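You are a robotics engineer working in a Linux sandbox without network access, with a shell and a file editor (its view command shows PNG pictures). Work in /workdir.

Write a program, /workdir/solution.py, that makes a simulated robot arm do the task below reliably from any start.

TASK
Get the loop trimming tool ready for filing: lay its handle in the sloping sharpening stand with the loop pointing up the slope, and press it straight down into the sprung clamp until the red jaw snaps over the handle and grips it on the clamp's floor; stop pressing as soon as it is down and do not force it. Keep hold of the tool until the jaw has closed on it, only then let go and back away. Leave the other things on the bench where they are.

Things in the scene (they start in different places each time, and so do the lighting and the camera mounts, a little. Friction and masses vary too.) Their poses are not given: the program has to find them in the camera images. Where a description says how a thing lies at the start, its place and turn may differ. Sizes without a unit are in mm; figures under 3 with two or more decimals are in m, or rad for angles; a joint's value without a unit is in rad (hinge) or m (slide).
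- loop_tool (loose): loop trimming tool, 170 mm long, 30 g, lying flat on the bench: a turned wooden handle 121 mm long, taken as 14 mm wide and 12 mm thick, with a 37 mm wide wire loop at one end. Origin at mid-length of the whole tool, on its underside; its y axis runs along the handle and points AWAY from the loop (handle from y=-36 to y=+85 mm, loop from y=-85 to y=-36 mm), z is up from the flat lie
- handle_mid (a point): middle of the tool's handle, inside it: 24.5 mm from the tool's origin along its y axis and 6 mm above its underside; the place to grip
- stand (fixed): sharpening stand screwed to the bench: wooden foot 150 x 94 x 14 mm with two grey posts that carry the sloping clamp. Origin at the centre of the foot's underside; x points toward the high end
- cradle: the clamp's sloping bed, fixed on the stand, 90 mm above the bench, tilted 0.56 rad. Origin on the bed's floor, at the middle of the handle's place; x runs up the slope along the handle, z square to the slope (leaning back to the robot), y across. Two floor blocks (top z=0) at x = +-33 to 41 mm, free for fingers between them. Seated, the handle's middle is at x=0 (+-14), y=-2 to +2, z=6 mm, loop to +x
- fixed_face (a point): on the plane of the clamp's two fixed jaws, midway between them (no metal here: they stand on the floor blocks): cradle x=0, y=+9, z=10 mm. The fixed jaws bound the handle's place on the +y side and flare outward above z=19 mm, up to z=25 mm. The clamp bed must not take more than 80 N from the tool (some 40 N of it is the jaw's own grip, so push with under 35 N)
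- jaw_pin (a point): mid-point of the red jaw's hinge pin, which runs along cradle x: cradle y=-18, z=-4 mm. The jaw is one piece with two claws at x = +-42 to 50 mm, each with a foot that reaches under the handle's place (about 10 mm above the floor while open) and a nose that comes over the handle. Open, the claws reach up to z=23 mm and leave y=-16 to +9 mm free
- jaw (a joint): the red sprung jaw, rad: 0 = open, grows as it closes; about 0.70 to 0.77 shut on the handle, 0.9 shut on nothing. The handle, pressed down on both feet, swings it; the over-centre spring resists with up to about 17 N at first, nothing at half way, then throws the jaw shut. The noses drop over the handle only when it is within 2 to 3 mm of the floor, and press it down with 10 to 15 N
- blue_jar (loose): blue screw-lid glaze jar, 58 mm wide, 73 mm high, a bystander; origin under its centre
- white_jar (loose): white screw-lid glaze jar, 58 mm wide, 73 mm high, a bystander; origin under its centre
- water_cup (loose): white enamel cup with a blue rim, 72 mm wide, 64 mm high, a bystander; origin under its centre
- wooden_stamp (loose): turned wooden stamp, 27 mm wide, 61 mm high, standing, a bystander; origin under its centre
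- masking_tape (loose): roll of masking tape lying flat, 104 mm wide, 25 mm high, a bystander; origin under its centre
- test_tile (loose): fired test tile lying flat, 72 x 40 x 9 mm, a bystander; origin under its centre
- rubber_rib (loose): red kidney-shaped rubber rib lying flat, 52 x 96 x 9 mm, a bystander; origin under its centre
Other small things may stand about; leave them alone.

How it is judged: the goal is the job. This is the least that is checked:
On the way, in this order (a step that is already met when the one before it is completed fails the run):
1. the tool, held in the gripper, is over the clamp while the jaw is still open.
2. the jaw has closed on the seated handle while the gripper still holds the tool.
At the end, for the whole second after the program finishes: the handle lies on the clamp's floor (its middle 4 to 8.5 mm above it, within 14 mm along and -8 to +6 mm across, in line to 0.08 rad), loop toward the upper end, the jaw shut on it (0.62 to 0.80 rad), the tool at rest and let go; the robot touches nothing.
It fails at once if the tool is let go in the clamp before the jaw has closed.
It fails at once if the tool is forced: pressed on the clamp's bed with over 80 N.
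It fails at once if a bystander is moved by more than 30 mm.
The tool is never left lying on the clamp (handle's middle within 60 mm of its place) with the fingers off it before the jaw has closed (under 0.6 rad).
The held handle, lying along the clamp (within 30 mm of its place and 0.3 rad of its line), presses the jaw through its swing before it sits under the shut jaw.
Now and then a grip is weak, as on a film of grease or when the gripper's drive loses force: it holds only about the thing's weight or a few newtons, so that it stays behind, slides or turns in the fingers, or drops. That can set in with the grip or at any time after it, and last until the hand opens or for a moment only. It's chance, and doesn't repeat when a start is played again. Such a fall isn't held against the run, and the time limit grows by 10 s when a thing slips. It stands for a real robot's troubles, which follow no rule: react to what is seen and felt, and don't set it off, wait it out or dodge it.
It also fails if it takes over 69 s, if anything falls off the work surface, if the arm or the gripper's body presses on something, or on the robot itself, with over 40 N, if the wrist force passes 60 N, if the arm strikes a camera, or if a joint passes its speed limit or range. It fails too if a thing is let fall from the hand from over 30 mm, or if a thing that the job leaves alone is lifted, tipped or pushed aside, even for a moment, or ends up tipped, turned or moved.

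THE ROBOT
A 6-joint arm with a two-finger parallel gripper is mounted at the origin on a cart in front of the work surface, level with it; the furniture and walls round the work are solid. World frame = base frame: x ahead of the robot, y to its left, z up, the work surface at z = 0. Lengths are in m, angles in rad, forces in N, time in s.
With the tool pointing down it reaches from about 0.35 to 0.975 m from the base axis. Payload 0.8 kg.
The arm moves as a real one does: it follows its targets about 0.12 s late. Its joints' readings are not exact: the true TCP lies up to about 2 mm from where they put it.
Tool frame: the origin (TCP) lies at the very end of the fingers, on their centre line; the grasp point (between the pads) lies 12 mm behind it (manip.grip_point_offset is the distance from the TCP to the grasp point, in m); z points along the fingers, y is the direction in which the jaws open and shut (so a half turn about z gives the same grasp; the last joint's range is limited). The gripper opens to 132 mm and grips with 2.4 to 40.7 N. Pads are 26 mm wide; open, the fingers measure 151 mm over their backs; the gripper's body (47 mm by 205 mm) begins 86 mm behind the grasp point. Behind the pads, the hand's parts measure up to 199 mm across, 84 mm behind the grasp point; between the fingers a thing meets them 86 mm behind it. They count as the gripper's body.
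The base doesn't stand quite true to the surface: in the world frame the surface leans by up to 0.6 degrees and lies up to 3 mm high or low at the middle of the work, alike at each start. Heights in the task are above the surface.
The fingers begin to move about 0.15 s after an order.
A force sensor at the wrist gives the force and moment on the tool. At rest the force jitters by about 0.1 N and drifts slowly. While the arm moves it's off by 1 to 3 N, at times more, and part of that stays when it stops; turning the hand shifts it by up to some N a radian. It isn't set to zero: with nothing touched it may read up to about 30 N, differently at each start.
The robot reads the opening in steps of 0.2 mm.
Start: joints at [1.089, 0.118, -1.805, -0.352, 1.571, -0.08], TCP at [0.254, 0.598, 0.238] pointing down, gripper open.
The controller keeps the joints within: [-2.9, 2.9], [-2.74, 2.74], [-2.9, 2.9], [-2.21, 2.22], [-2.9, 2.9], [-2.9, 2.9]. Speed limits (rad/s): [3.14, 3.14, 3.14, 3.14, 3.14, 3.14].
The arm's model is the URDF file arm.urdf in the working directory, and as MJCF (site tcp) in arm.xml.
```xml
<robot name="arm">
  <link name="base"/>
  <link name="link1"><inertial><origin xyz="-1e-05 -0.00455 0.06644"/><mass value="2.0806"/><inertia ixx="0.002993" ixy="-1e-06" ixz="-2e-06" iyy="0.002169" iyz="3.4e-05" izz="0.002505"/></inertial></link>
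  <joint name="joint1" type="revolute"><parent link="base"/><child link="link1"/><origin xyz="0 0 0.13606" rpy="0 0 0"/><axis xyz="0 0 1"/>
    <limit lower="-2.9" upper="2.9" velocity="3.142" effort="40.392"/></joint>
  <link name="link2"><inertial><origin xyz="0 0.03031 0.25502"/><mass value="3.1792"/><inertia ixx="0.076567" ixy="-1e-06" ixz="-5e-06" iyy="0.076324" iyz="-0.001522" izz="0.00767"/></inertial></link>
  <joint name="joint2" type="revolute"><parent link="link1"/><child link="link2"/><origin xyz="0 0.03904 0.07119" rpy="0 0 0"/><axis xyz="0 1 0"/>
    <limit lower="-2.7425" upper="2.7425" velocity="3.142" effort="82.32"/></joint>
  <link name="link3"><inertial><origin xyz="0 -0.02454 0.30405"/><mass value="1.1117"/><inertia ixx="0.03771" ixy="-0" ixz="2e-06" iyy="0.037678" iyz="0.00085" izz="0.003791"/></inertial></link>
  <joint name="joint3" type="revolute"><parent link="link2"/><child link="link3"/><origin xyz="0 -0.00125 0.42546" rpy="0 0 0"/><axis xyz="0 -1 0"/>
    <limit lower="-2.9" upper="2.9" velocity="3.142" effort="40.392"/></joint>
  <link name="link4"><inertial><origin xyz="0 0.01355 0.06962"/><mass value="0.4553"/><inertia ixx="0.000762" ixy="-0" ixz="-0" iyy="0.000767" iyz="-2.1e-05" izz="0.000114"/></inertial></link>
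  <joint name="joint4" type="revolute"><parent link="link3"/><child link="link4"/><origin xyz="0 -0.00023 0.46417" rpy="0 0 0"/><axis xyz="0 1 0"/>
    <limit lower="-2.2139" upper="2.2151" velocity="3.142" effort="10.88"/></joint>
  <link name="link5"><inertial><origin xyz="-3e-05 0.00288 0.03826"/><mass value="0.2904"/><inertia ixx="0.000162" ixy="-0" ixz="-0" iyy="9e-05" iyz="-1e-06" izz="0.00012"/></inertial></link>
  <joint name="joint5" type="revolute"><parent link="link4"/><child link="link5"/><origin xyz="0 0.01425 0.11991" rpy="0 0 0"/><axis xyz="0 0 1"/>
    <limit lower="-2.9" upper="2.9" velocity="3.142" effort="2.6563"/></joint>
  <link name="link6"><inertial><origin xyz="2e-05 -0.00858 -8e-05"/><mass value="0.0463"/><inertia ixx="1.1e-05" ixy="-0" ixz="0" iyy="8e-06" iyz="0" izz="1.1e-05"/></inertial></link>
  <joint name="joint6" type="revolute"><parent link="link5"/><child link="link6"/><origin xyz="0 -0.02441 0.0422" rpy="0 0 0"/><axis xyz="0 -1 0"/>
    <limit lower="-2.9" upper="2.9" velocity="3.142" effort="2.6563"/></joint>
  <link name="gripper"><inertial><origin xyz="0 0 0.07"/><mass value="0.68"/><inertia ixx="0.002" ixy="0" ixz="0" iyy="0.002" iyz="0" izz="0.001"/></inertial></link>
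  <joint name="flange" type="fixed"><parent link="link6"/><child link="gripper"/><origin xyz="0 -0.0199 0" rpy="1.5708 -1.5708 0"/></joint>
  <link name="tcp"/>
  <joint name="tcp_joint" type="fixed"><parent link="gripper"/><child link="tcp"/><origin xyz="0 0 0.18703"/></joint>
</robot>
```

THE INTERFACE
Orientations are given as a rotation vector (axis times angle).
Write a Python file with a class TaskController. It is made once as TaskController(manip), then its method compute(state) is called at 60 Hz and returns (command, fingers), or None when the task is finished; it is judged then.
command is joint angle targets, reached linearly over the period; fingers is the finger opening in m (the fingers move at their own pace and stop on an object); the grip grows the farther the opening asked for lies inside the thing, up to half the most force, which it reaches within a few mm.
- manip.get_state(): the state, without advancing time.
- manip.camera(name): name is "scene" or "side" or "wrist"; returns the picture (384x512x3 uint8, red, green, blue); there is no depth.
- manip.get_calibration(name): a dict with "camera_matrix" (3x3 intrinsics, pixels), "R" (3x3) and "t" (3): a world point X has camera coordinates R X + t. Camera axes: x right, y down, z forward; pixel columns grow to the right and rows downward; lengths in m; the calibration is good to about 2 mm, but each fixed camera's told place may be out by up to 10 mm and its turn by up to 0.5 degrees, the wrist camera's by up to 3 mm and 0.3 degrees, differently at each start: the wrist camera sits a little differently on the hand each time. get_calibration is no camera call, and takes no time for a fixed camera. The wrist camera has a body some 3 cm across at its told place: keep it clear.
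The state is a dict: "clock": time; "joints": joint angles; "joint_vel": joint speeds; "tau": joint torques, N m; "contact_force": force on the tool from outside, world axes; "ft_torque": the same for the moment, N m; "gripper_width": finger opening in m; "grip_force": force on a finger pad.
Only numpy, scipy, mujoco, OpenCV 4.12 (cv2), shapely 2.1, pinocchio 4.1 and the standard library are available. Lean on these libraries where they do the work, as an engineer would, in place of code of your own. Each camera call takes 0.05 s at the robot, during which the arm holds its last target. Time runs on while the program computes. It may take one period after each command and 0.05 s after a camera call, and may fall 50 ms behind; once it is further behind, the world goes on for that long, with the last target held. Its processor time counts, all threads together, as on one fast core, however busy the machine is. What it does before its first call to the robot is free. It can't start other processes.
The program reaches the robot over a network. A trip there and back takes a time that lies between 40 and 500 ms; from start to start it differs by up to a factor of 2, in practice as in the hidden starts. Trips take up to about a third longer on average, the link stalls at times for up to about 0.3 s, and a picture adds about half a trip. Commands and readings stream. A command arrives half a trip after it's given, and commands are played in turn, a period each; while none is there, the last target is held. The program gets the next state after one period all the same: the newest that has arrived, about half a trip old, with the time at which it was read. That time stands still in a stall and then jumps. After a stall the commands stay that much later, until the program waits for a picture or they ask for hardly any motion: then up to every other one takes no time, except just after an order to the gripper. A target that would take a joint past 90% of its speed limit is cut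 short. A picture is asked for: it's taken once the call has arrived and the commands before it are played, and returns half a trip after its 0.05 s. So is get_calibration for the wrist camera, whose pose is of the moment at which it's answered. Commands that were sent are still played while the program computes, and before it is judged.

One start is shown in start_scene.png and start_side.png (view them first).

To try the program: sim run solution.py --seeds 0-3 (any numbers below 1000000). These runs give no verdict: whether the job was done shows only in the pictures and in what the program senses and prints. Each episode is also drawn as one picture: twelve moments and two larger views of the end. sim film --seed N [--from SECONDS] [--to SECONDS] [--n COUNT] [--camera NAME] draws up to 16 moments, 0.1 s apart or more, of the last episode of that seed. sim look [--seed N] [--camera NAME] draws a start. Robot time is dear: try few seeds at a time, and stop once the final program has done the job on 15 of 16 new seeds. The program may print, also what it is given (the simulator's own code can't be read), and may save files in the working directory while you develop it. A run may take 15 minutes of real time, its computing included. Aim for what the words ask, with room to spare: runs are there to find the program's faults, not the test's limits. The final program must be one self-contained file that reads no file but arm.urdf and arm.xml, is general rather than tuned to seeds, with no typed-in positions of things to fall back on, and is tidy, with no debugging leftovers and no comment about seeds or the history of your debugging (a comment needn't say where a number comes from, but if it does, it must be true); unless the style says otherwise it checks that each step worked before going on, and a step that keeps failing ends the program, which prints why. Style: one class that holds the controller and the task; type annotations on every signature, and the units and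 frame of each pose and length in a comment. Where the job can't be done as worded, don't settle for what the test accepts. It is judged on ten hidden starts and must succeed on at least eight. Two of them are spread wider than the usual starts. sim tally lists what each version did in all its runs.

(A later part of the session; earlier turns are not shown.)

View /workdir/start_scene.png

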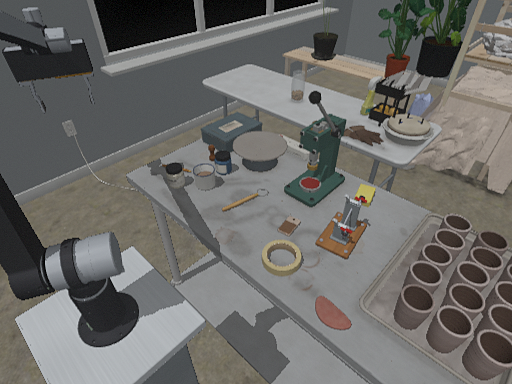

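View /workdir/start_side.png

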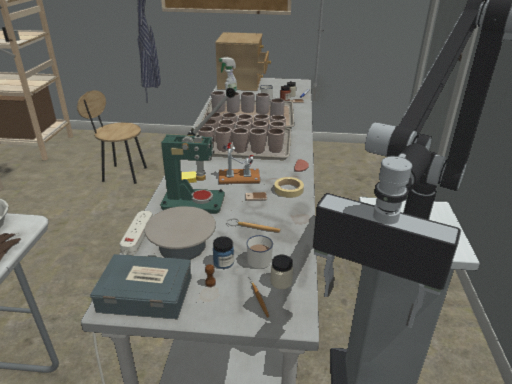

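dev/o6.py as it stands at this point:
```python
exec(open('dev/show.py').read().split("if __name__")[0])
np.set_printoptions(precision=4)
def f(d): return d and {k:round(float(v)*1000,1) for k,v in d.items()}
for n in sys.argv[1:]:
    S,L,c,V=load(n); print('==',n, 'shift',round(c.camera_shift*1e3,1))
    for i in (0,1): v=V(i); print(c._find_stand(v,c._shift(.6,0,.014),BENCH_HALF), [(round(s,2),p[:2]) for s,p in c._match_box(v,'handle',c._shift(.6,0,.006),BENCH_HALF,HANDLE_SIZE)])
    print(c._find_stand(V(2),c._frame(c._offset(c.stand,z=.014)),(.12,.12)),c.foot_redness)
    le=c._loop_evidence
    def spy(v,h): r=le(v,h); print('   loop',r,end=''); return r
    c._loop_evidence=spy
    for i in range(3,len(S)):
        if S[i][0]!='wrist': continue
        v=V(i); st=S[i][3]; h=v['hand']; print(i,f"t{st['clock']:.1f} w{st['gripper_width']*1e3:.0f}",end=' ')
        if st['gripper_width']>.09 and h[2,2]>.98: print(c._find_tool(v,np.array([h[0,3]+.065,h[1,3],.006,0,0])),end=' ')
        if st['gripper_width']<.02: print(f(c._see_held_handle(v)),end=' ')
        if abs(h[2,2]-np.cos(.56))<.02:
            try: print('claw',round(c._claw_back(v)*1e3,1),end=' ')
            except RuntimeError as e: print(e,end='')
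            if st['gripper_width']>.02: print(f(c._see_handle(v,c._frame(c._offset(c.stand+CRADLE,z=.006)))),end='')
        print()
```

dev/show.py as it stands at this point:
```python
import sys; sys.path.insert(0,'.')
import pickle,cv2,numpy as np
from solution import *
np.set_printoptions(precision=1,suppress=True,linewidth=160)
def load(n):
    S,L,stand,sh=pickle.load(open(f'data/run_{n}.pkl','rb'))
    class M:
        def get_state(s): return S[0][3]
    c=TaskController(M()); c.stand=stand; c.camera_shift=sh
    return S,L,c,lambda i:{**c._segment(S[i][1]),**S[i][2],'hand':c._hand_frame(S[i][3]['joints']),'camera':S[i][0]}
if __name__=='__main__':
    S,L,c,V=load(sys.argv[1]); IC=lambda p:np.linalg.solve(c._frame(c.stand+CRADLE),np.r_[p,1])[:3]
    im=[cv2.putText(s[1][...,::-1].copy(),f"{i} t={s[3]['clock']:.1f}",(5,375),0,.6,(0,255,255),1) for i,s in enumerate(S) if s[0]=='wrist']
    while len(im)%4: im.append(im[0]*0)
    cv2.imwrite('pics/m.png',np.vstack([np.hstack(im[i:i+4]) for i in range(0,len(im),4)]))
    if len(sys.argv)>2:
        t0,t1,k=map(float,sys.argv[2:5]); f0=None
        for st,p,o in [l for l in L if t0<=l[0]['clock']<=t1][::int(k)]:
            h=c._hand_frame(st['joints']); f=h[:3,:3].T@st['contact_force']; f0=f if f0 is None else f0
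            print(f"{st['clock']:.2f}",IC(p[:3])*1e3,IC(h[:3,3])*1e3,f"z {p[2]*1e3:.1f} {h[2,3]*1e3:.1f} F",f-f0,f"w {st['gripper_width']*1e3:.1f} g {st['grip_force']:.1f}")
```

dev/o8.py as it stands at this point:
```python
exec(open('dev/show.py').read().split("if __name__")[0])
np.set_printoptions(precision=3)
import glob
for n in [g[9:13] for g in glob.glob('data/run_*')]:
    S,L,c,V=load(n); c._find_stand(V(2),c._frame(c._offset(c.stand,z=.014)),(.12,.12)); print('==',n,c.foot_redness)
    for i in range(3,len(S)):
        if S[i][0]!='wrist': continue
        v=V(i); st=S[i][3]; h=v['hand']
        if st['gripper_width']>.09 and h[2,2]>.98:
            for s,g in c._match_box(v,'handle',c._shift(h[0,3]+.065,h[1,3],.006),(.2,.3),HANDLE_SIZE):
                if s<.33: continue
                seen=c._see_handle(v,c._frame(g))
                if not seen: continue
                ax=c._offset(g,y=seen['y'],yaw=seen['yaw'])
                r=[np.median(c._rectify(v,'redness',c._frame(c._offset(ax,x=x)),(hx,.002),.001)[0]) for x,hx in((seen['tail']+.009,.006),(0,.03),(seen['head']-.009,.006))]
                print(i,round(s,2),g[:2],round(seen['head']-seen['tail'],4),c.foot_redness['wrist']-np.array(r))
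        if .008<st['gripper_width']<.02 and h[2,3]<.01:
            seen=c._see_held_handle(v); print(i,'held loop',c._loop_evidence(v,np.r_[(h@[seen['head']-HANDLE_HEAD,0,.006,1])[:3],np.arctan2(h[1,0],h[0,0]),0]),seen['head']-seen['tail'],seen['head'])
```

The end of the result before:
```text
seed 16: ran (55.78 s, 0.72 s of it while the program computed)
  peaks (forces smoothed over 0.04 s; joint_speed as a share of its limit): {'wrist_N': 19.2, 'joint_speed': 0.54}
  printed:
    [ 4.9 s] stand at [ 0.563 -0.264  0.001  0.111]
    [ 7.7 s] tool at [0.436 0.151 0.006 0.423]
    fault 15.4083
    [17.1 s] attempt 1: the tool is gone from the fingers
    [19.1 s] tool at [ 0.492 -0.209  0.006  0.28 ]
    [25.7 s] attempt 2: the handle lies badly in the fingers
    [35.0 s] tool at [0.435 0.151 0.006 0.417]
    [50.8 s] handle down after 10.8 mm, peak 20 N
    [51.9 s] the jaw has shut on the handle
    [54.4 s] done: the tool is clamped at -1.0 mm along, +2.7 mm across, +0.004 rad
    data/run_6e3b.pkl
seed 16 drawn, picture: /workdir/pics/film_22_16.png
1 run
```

```bash
cd /workdir; echo drop-0.025 > dev/mode; for i in 1 2 3; do sim run dev/faults.py --seeds 16 | tee /tmp/o; grep -q "note:\|giving" /tmp/o && break; done; python dev/show.py 6e3b; python dev/o6.py 6e3b | tail -4
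```

View /workdir/pics/m.png

```text
seed 16: ran (55.94 s, 0.72 s of it while the program computed)
  peaks (forces smoothed over 0.04 s; joint_speed as a share of its limit): {'wrist_N': 19.16, 'joint_speed': 0.55}
  printed:
    [ 4.9 s] stand at [ 0.563 -0.264  0.001  0.111]
    [ 7.7 s] tool at [0.436 0.151 0.006 0.421]
    fault 15.425
    [17.1 s] attempt 1: the tool is gone from the fingers
    [19.2 s] tool at [ 0.494 -0.211  0.006  0.353]
    [25.9 s] attempt 2: the handle lies badly in the fingers
    [35.1 s] tool at [0.436 0.151 0.006 0.415]
    [50.9 s] handle down after 10.8 mm, peak 20 N
    [52.1 s] the jaw has shut on the handle
    [54.5 s] done: the tool is clamped at -1.5 mm along, +2.7 mm across, +0.004 rad
    data/run_6e3b.pkl
seed 16 drawn, picture: /workdir/pics/film_23_16.png
1 run
seed 16: ran (39.81 s, 0.67 s of it while the program computed)
  peaks (forces smoothed over 0.04 s; joint_speed as a share of its limit): {'wrist_N': 19.82, 'joint_speed': 0.49}
  printed:
    [ 4.9 s] stand at [ 0.563 -0.264  0.001  0.111]
    [ 7.7 s] tool at [0.436 0.151 0.006 0.422]
    fault 15.375
    [17.1 s] attempt 1: the tool is gone from the fingers
    [19.1 s] tool at [ 0.479 -0.202  0.006 -0.143]
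    [34.7 s] handle down after 11.6 mm, peak 21 N
    [36.0 s] the jaw has shut on the handle
    [38.5 s] done: the tool is clamped at -2.0 mm along, +2.7 mm across, +0.003 rad
    data/run_6e3b.pkl
seed 16 drawn, picture: /workdir/pics/film_24_16.png
1 run
seed 16: ran (55.94 s, 0.72 s of it while the program computed)
  peaks (forces smoothed over 0.04 s; joint_speed as a share of its limit): {'wrist_N': 19.16, 'joint_speed': 0.55}
  printed:
    [ 4.9 s] stand at [ 0.563 -0.264  0.001  0.111]
    [ 7.7 s] tool at [0.436 0.151 0.006 0.421]
    fault 15.425
    [17.1 s] attempt 1: the tool is gone from the fingers
    [19.2 s] tool at [ 0.494 -0.211  0.006  0.353]
    [25.9 s] attempt 2: the handle lies badly in the fingers
    [35.1 s] tool at [0.436 0.151 0.006 0.415]
    [50.9 s] handle down after 10.8 mm, peak 20 N
    [52.1 s] the jaw has shut on the handle
    [54.5 s] done: the tool is clamped at -1.5 mm along, +2.7 mm across, +0.004 rad
    data/run_6e3b.pkl
seed 16 drawn, picture: /workdir/pics/film_25_16.png
1 run
12 t44.5 w14 {'tail': -66.5, 'head': 71.0, 'y': 0.0, 'girth': 9.9, 'yaw': -2.0} claw -33.0 
13 t46.2 w14 {'tail': -66.5, 'head': 71.0, 'y': 0.1, 'girth': 9.9, 'yaw': -2.5} claw -33.5 
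14 t52.1 w14 {'tail': -67.0, 'head': 71.0, 'y': -0.0, 'girth': 9.9, 'yaw': 0.6} claw -22.0 
15 t54.5 w55 claw -21.5 {'tail': -64.5, 'head': 71.0, 'y': 2.7, 'girth': 9.5, 'yaw': 3.6}
```

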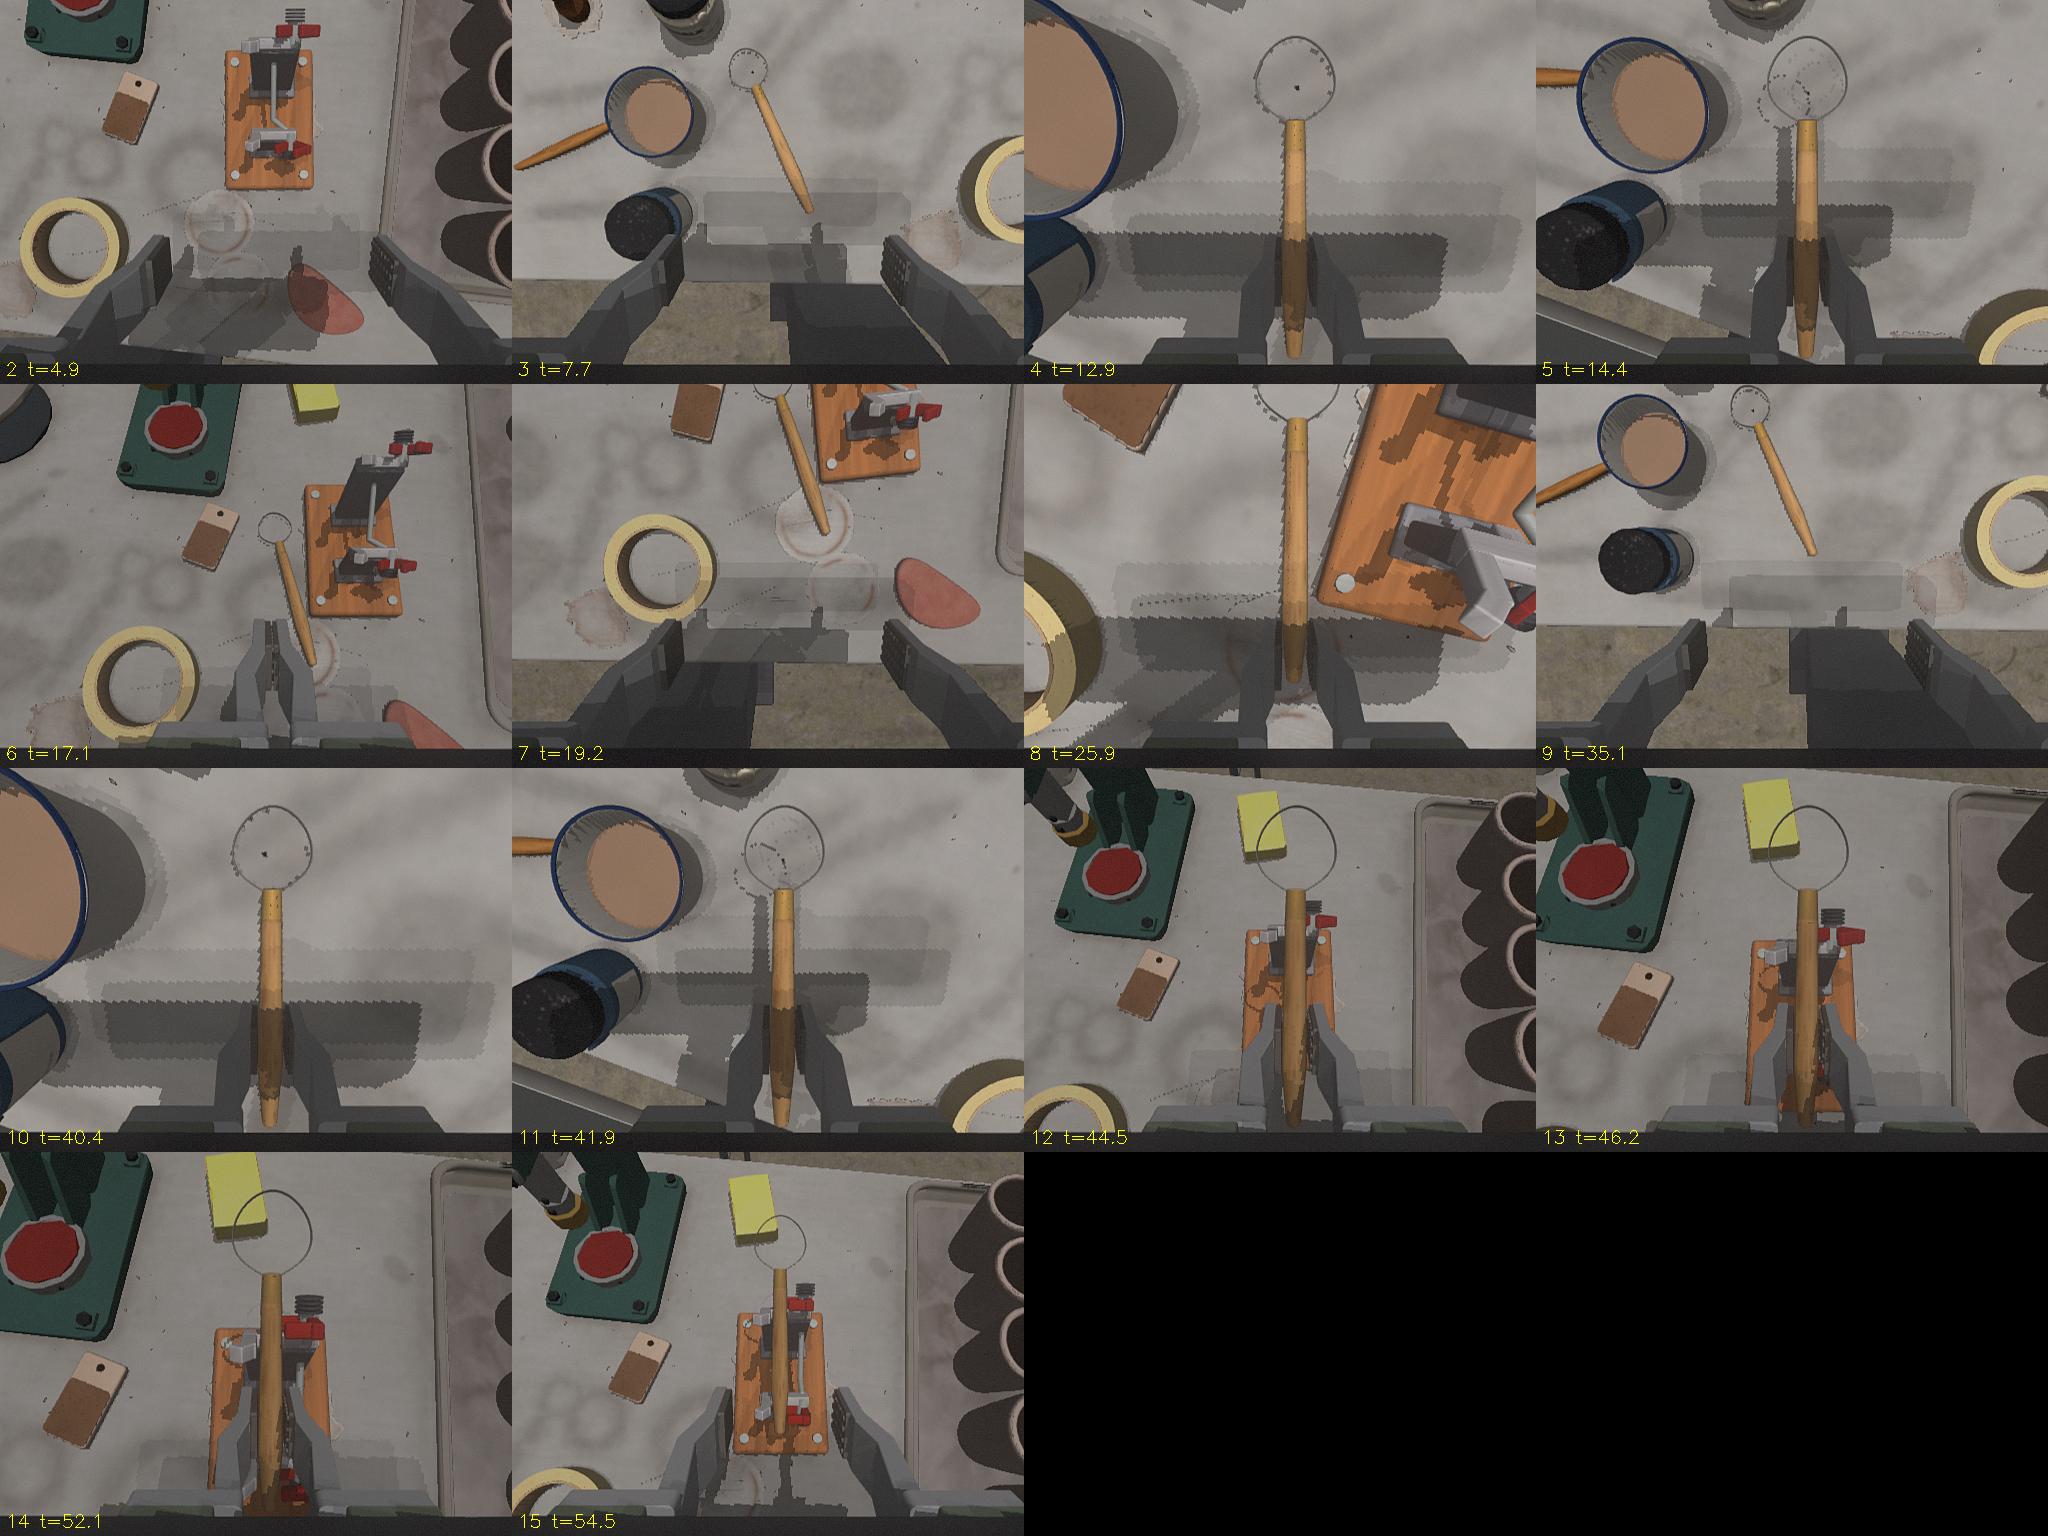

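```bash
cd /workdir; python - <<'E'
exec(open('dev/show.py').read().split("if __name__")[0])
import glob
np.set_printoptions(precision=2)
def ch(im):
    rgb=cv2.GaussianBlur(im.astype(np.float32),(3,3),.6)+2; sample=rgb[::4,::4].reshape(-1,3)
    grey=sample[(sample.min(1)>0.75*sample.max(1))&(sample.min(1)>40)]; wb=np.median(grey/grey[:,1:2],axis=0)
    r,g,b=cv2.split(rgb/wb); return 1-b/r,(r-g)/np.maximum(r-b,1)
for n in [g[9:13] for g in glob.glob('data/run_*')]:
    S,L,c,V=load(n); v=V(2); w,h=ch(S[2][1]); m=(w>.24)&(h>.75)
    rib=np.zeros_like(m); rib[170:345,300:470]=1; rib&=m; rib[:185,:330]=0
    i=[i for i in range(len(S)) if S[i][0]=='wrist' and abs(V(i)['hand'][2,2]-.847)<.02][-1]
    w2,h2=ch(S[i][1]); cl=np.zeros_like(m); cl[140:195,275:340]=1; cl&=(w2>.24)&(h2>.8)
    P=lambda a:np.percentile(a,[10,50,90]) if len(a)>30 else None
    print(n,'rib',P(w[rib]),P(h[rib]),'claw',P(w2[cl]),P(h2[cl]))
E
awk 'length>110' solution.py
```

```text
ba9b rib [0.37 0.4  0.42] [0.82 0.85 0.87] claw [0.73 0.77 0.8 ] [0.94 0.96 0.99]
e0bf rib [0.37 0.41 0.44] [0.82 0.85 0.87] claw [0.53 0.78 0.81] [0.95 0.97 0.99]
6a2f rib [0.35 0.38 0.41] [0.83 0.86 0.9 ] claw [0.53 0.76 0.79] [0.96 0.99 1.02]
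35df rib [0.34 0.37 0.4 ] [0.81 0.85 0.9 ] claw [0.56 0.78 0.81] [0.94 0.97 1.  ]
34fd rib [0.33 0.37 0.41] [0.81 0.85 0.88] claw [0.65 0.76 0.78] [0.95 0.97 0.99]
bfa8 rib [0.36 0.39 0.42] [0.82 0.85 0.87] claw [0.55 0.68 0.7 ] [0.94 0.96 0.98]
9fe2 rib [0.36 0.38 0.41] [0.83 0.85 0.88] claw [0.42 0.59 0.62] [0.94 0.96 0.98]
9e33 rib [0.38 0.41 0.43] [0.82 0.84 0.87] claw [0.7  0.78 0.81] [0.95 0.97 1.  ]
e451 rib [0.34 0.4  0.43] [0.83 0.85 0.88] claw [0.45 0.7  0.72] [0.95 0.97 0.99]
e65c rib [0.38 0.41 0.43] [0.82 0.84 0.87] claw [0.71 0.77 0.8 ] [0.94 0.97 0.99]
f53f rib [0.35 0.38 0.41] [0.83 0.85 0.88] claw [0.38 0.52 0.55] [0.97 0.99 1.01]
231d rib [0.37 0.4  0.42] [0.82 0.85 0.87] claw [0.49 0.68 0.7 ] [0.95 0.97 0.99]
faf5 rib [0.38 0.41 0.43] [0.82 0.84 0.87] claw [0.69 0.78 0.83] [0.94 0.97 0.99]
d88b rib [0.38 0.4  0.43] [0.82 0.85 0.87] claw [0.45 0.74 0.79] [0.94 0.98 1.02]
6e3b rib [0.3  0.36 0.39] [0.82 0.85 0.89] claw [0.44 0.61 0.64] [0.94 0.96 0.98]
2ce0 rib [0.38 0.41 0.43] [0.83 0.85 0.87] claw [0.5  0.77 0.81] [0.95 0.97 1.  ]
acb7 rib [0.34 0.37 0.39] [0.83 0.86 0.88] claw [0.43 0.6  0.63] [0.95 0.97 0.99]
            return np.concatenate([self._project(view, frame, screw) - pixel for view, screw, pixel in self.screws])
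        matches = [match for view in views for match in self._match_box(view, "handle", plane, BENCH_HALF, HANDLE_SIZE)]
```

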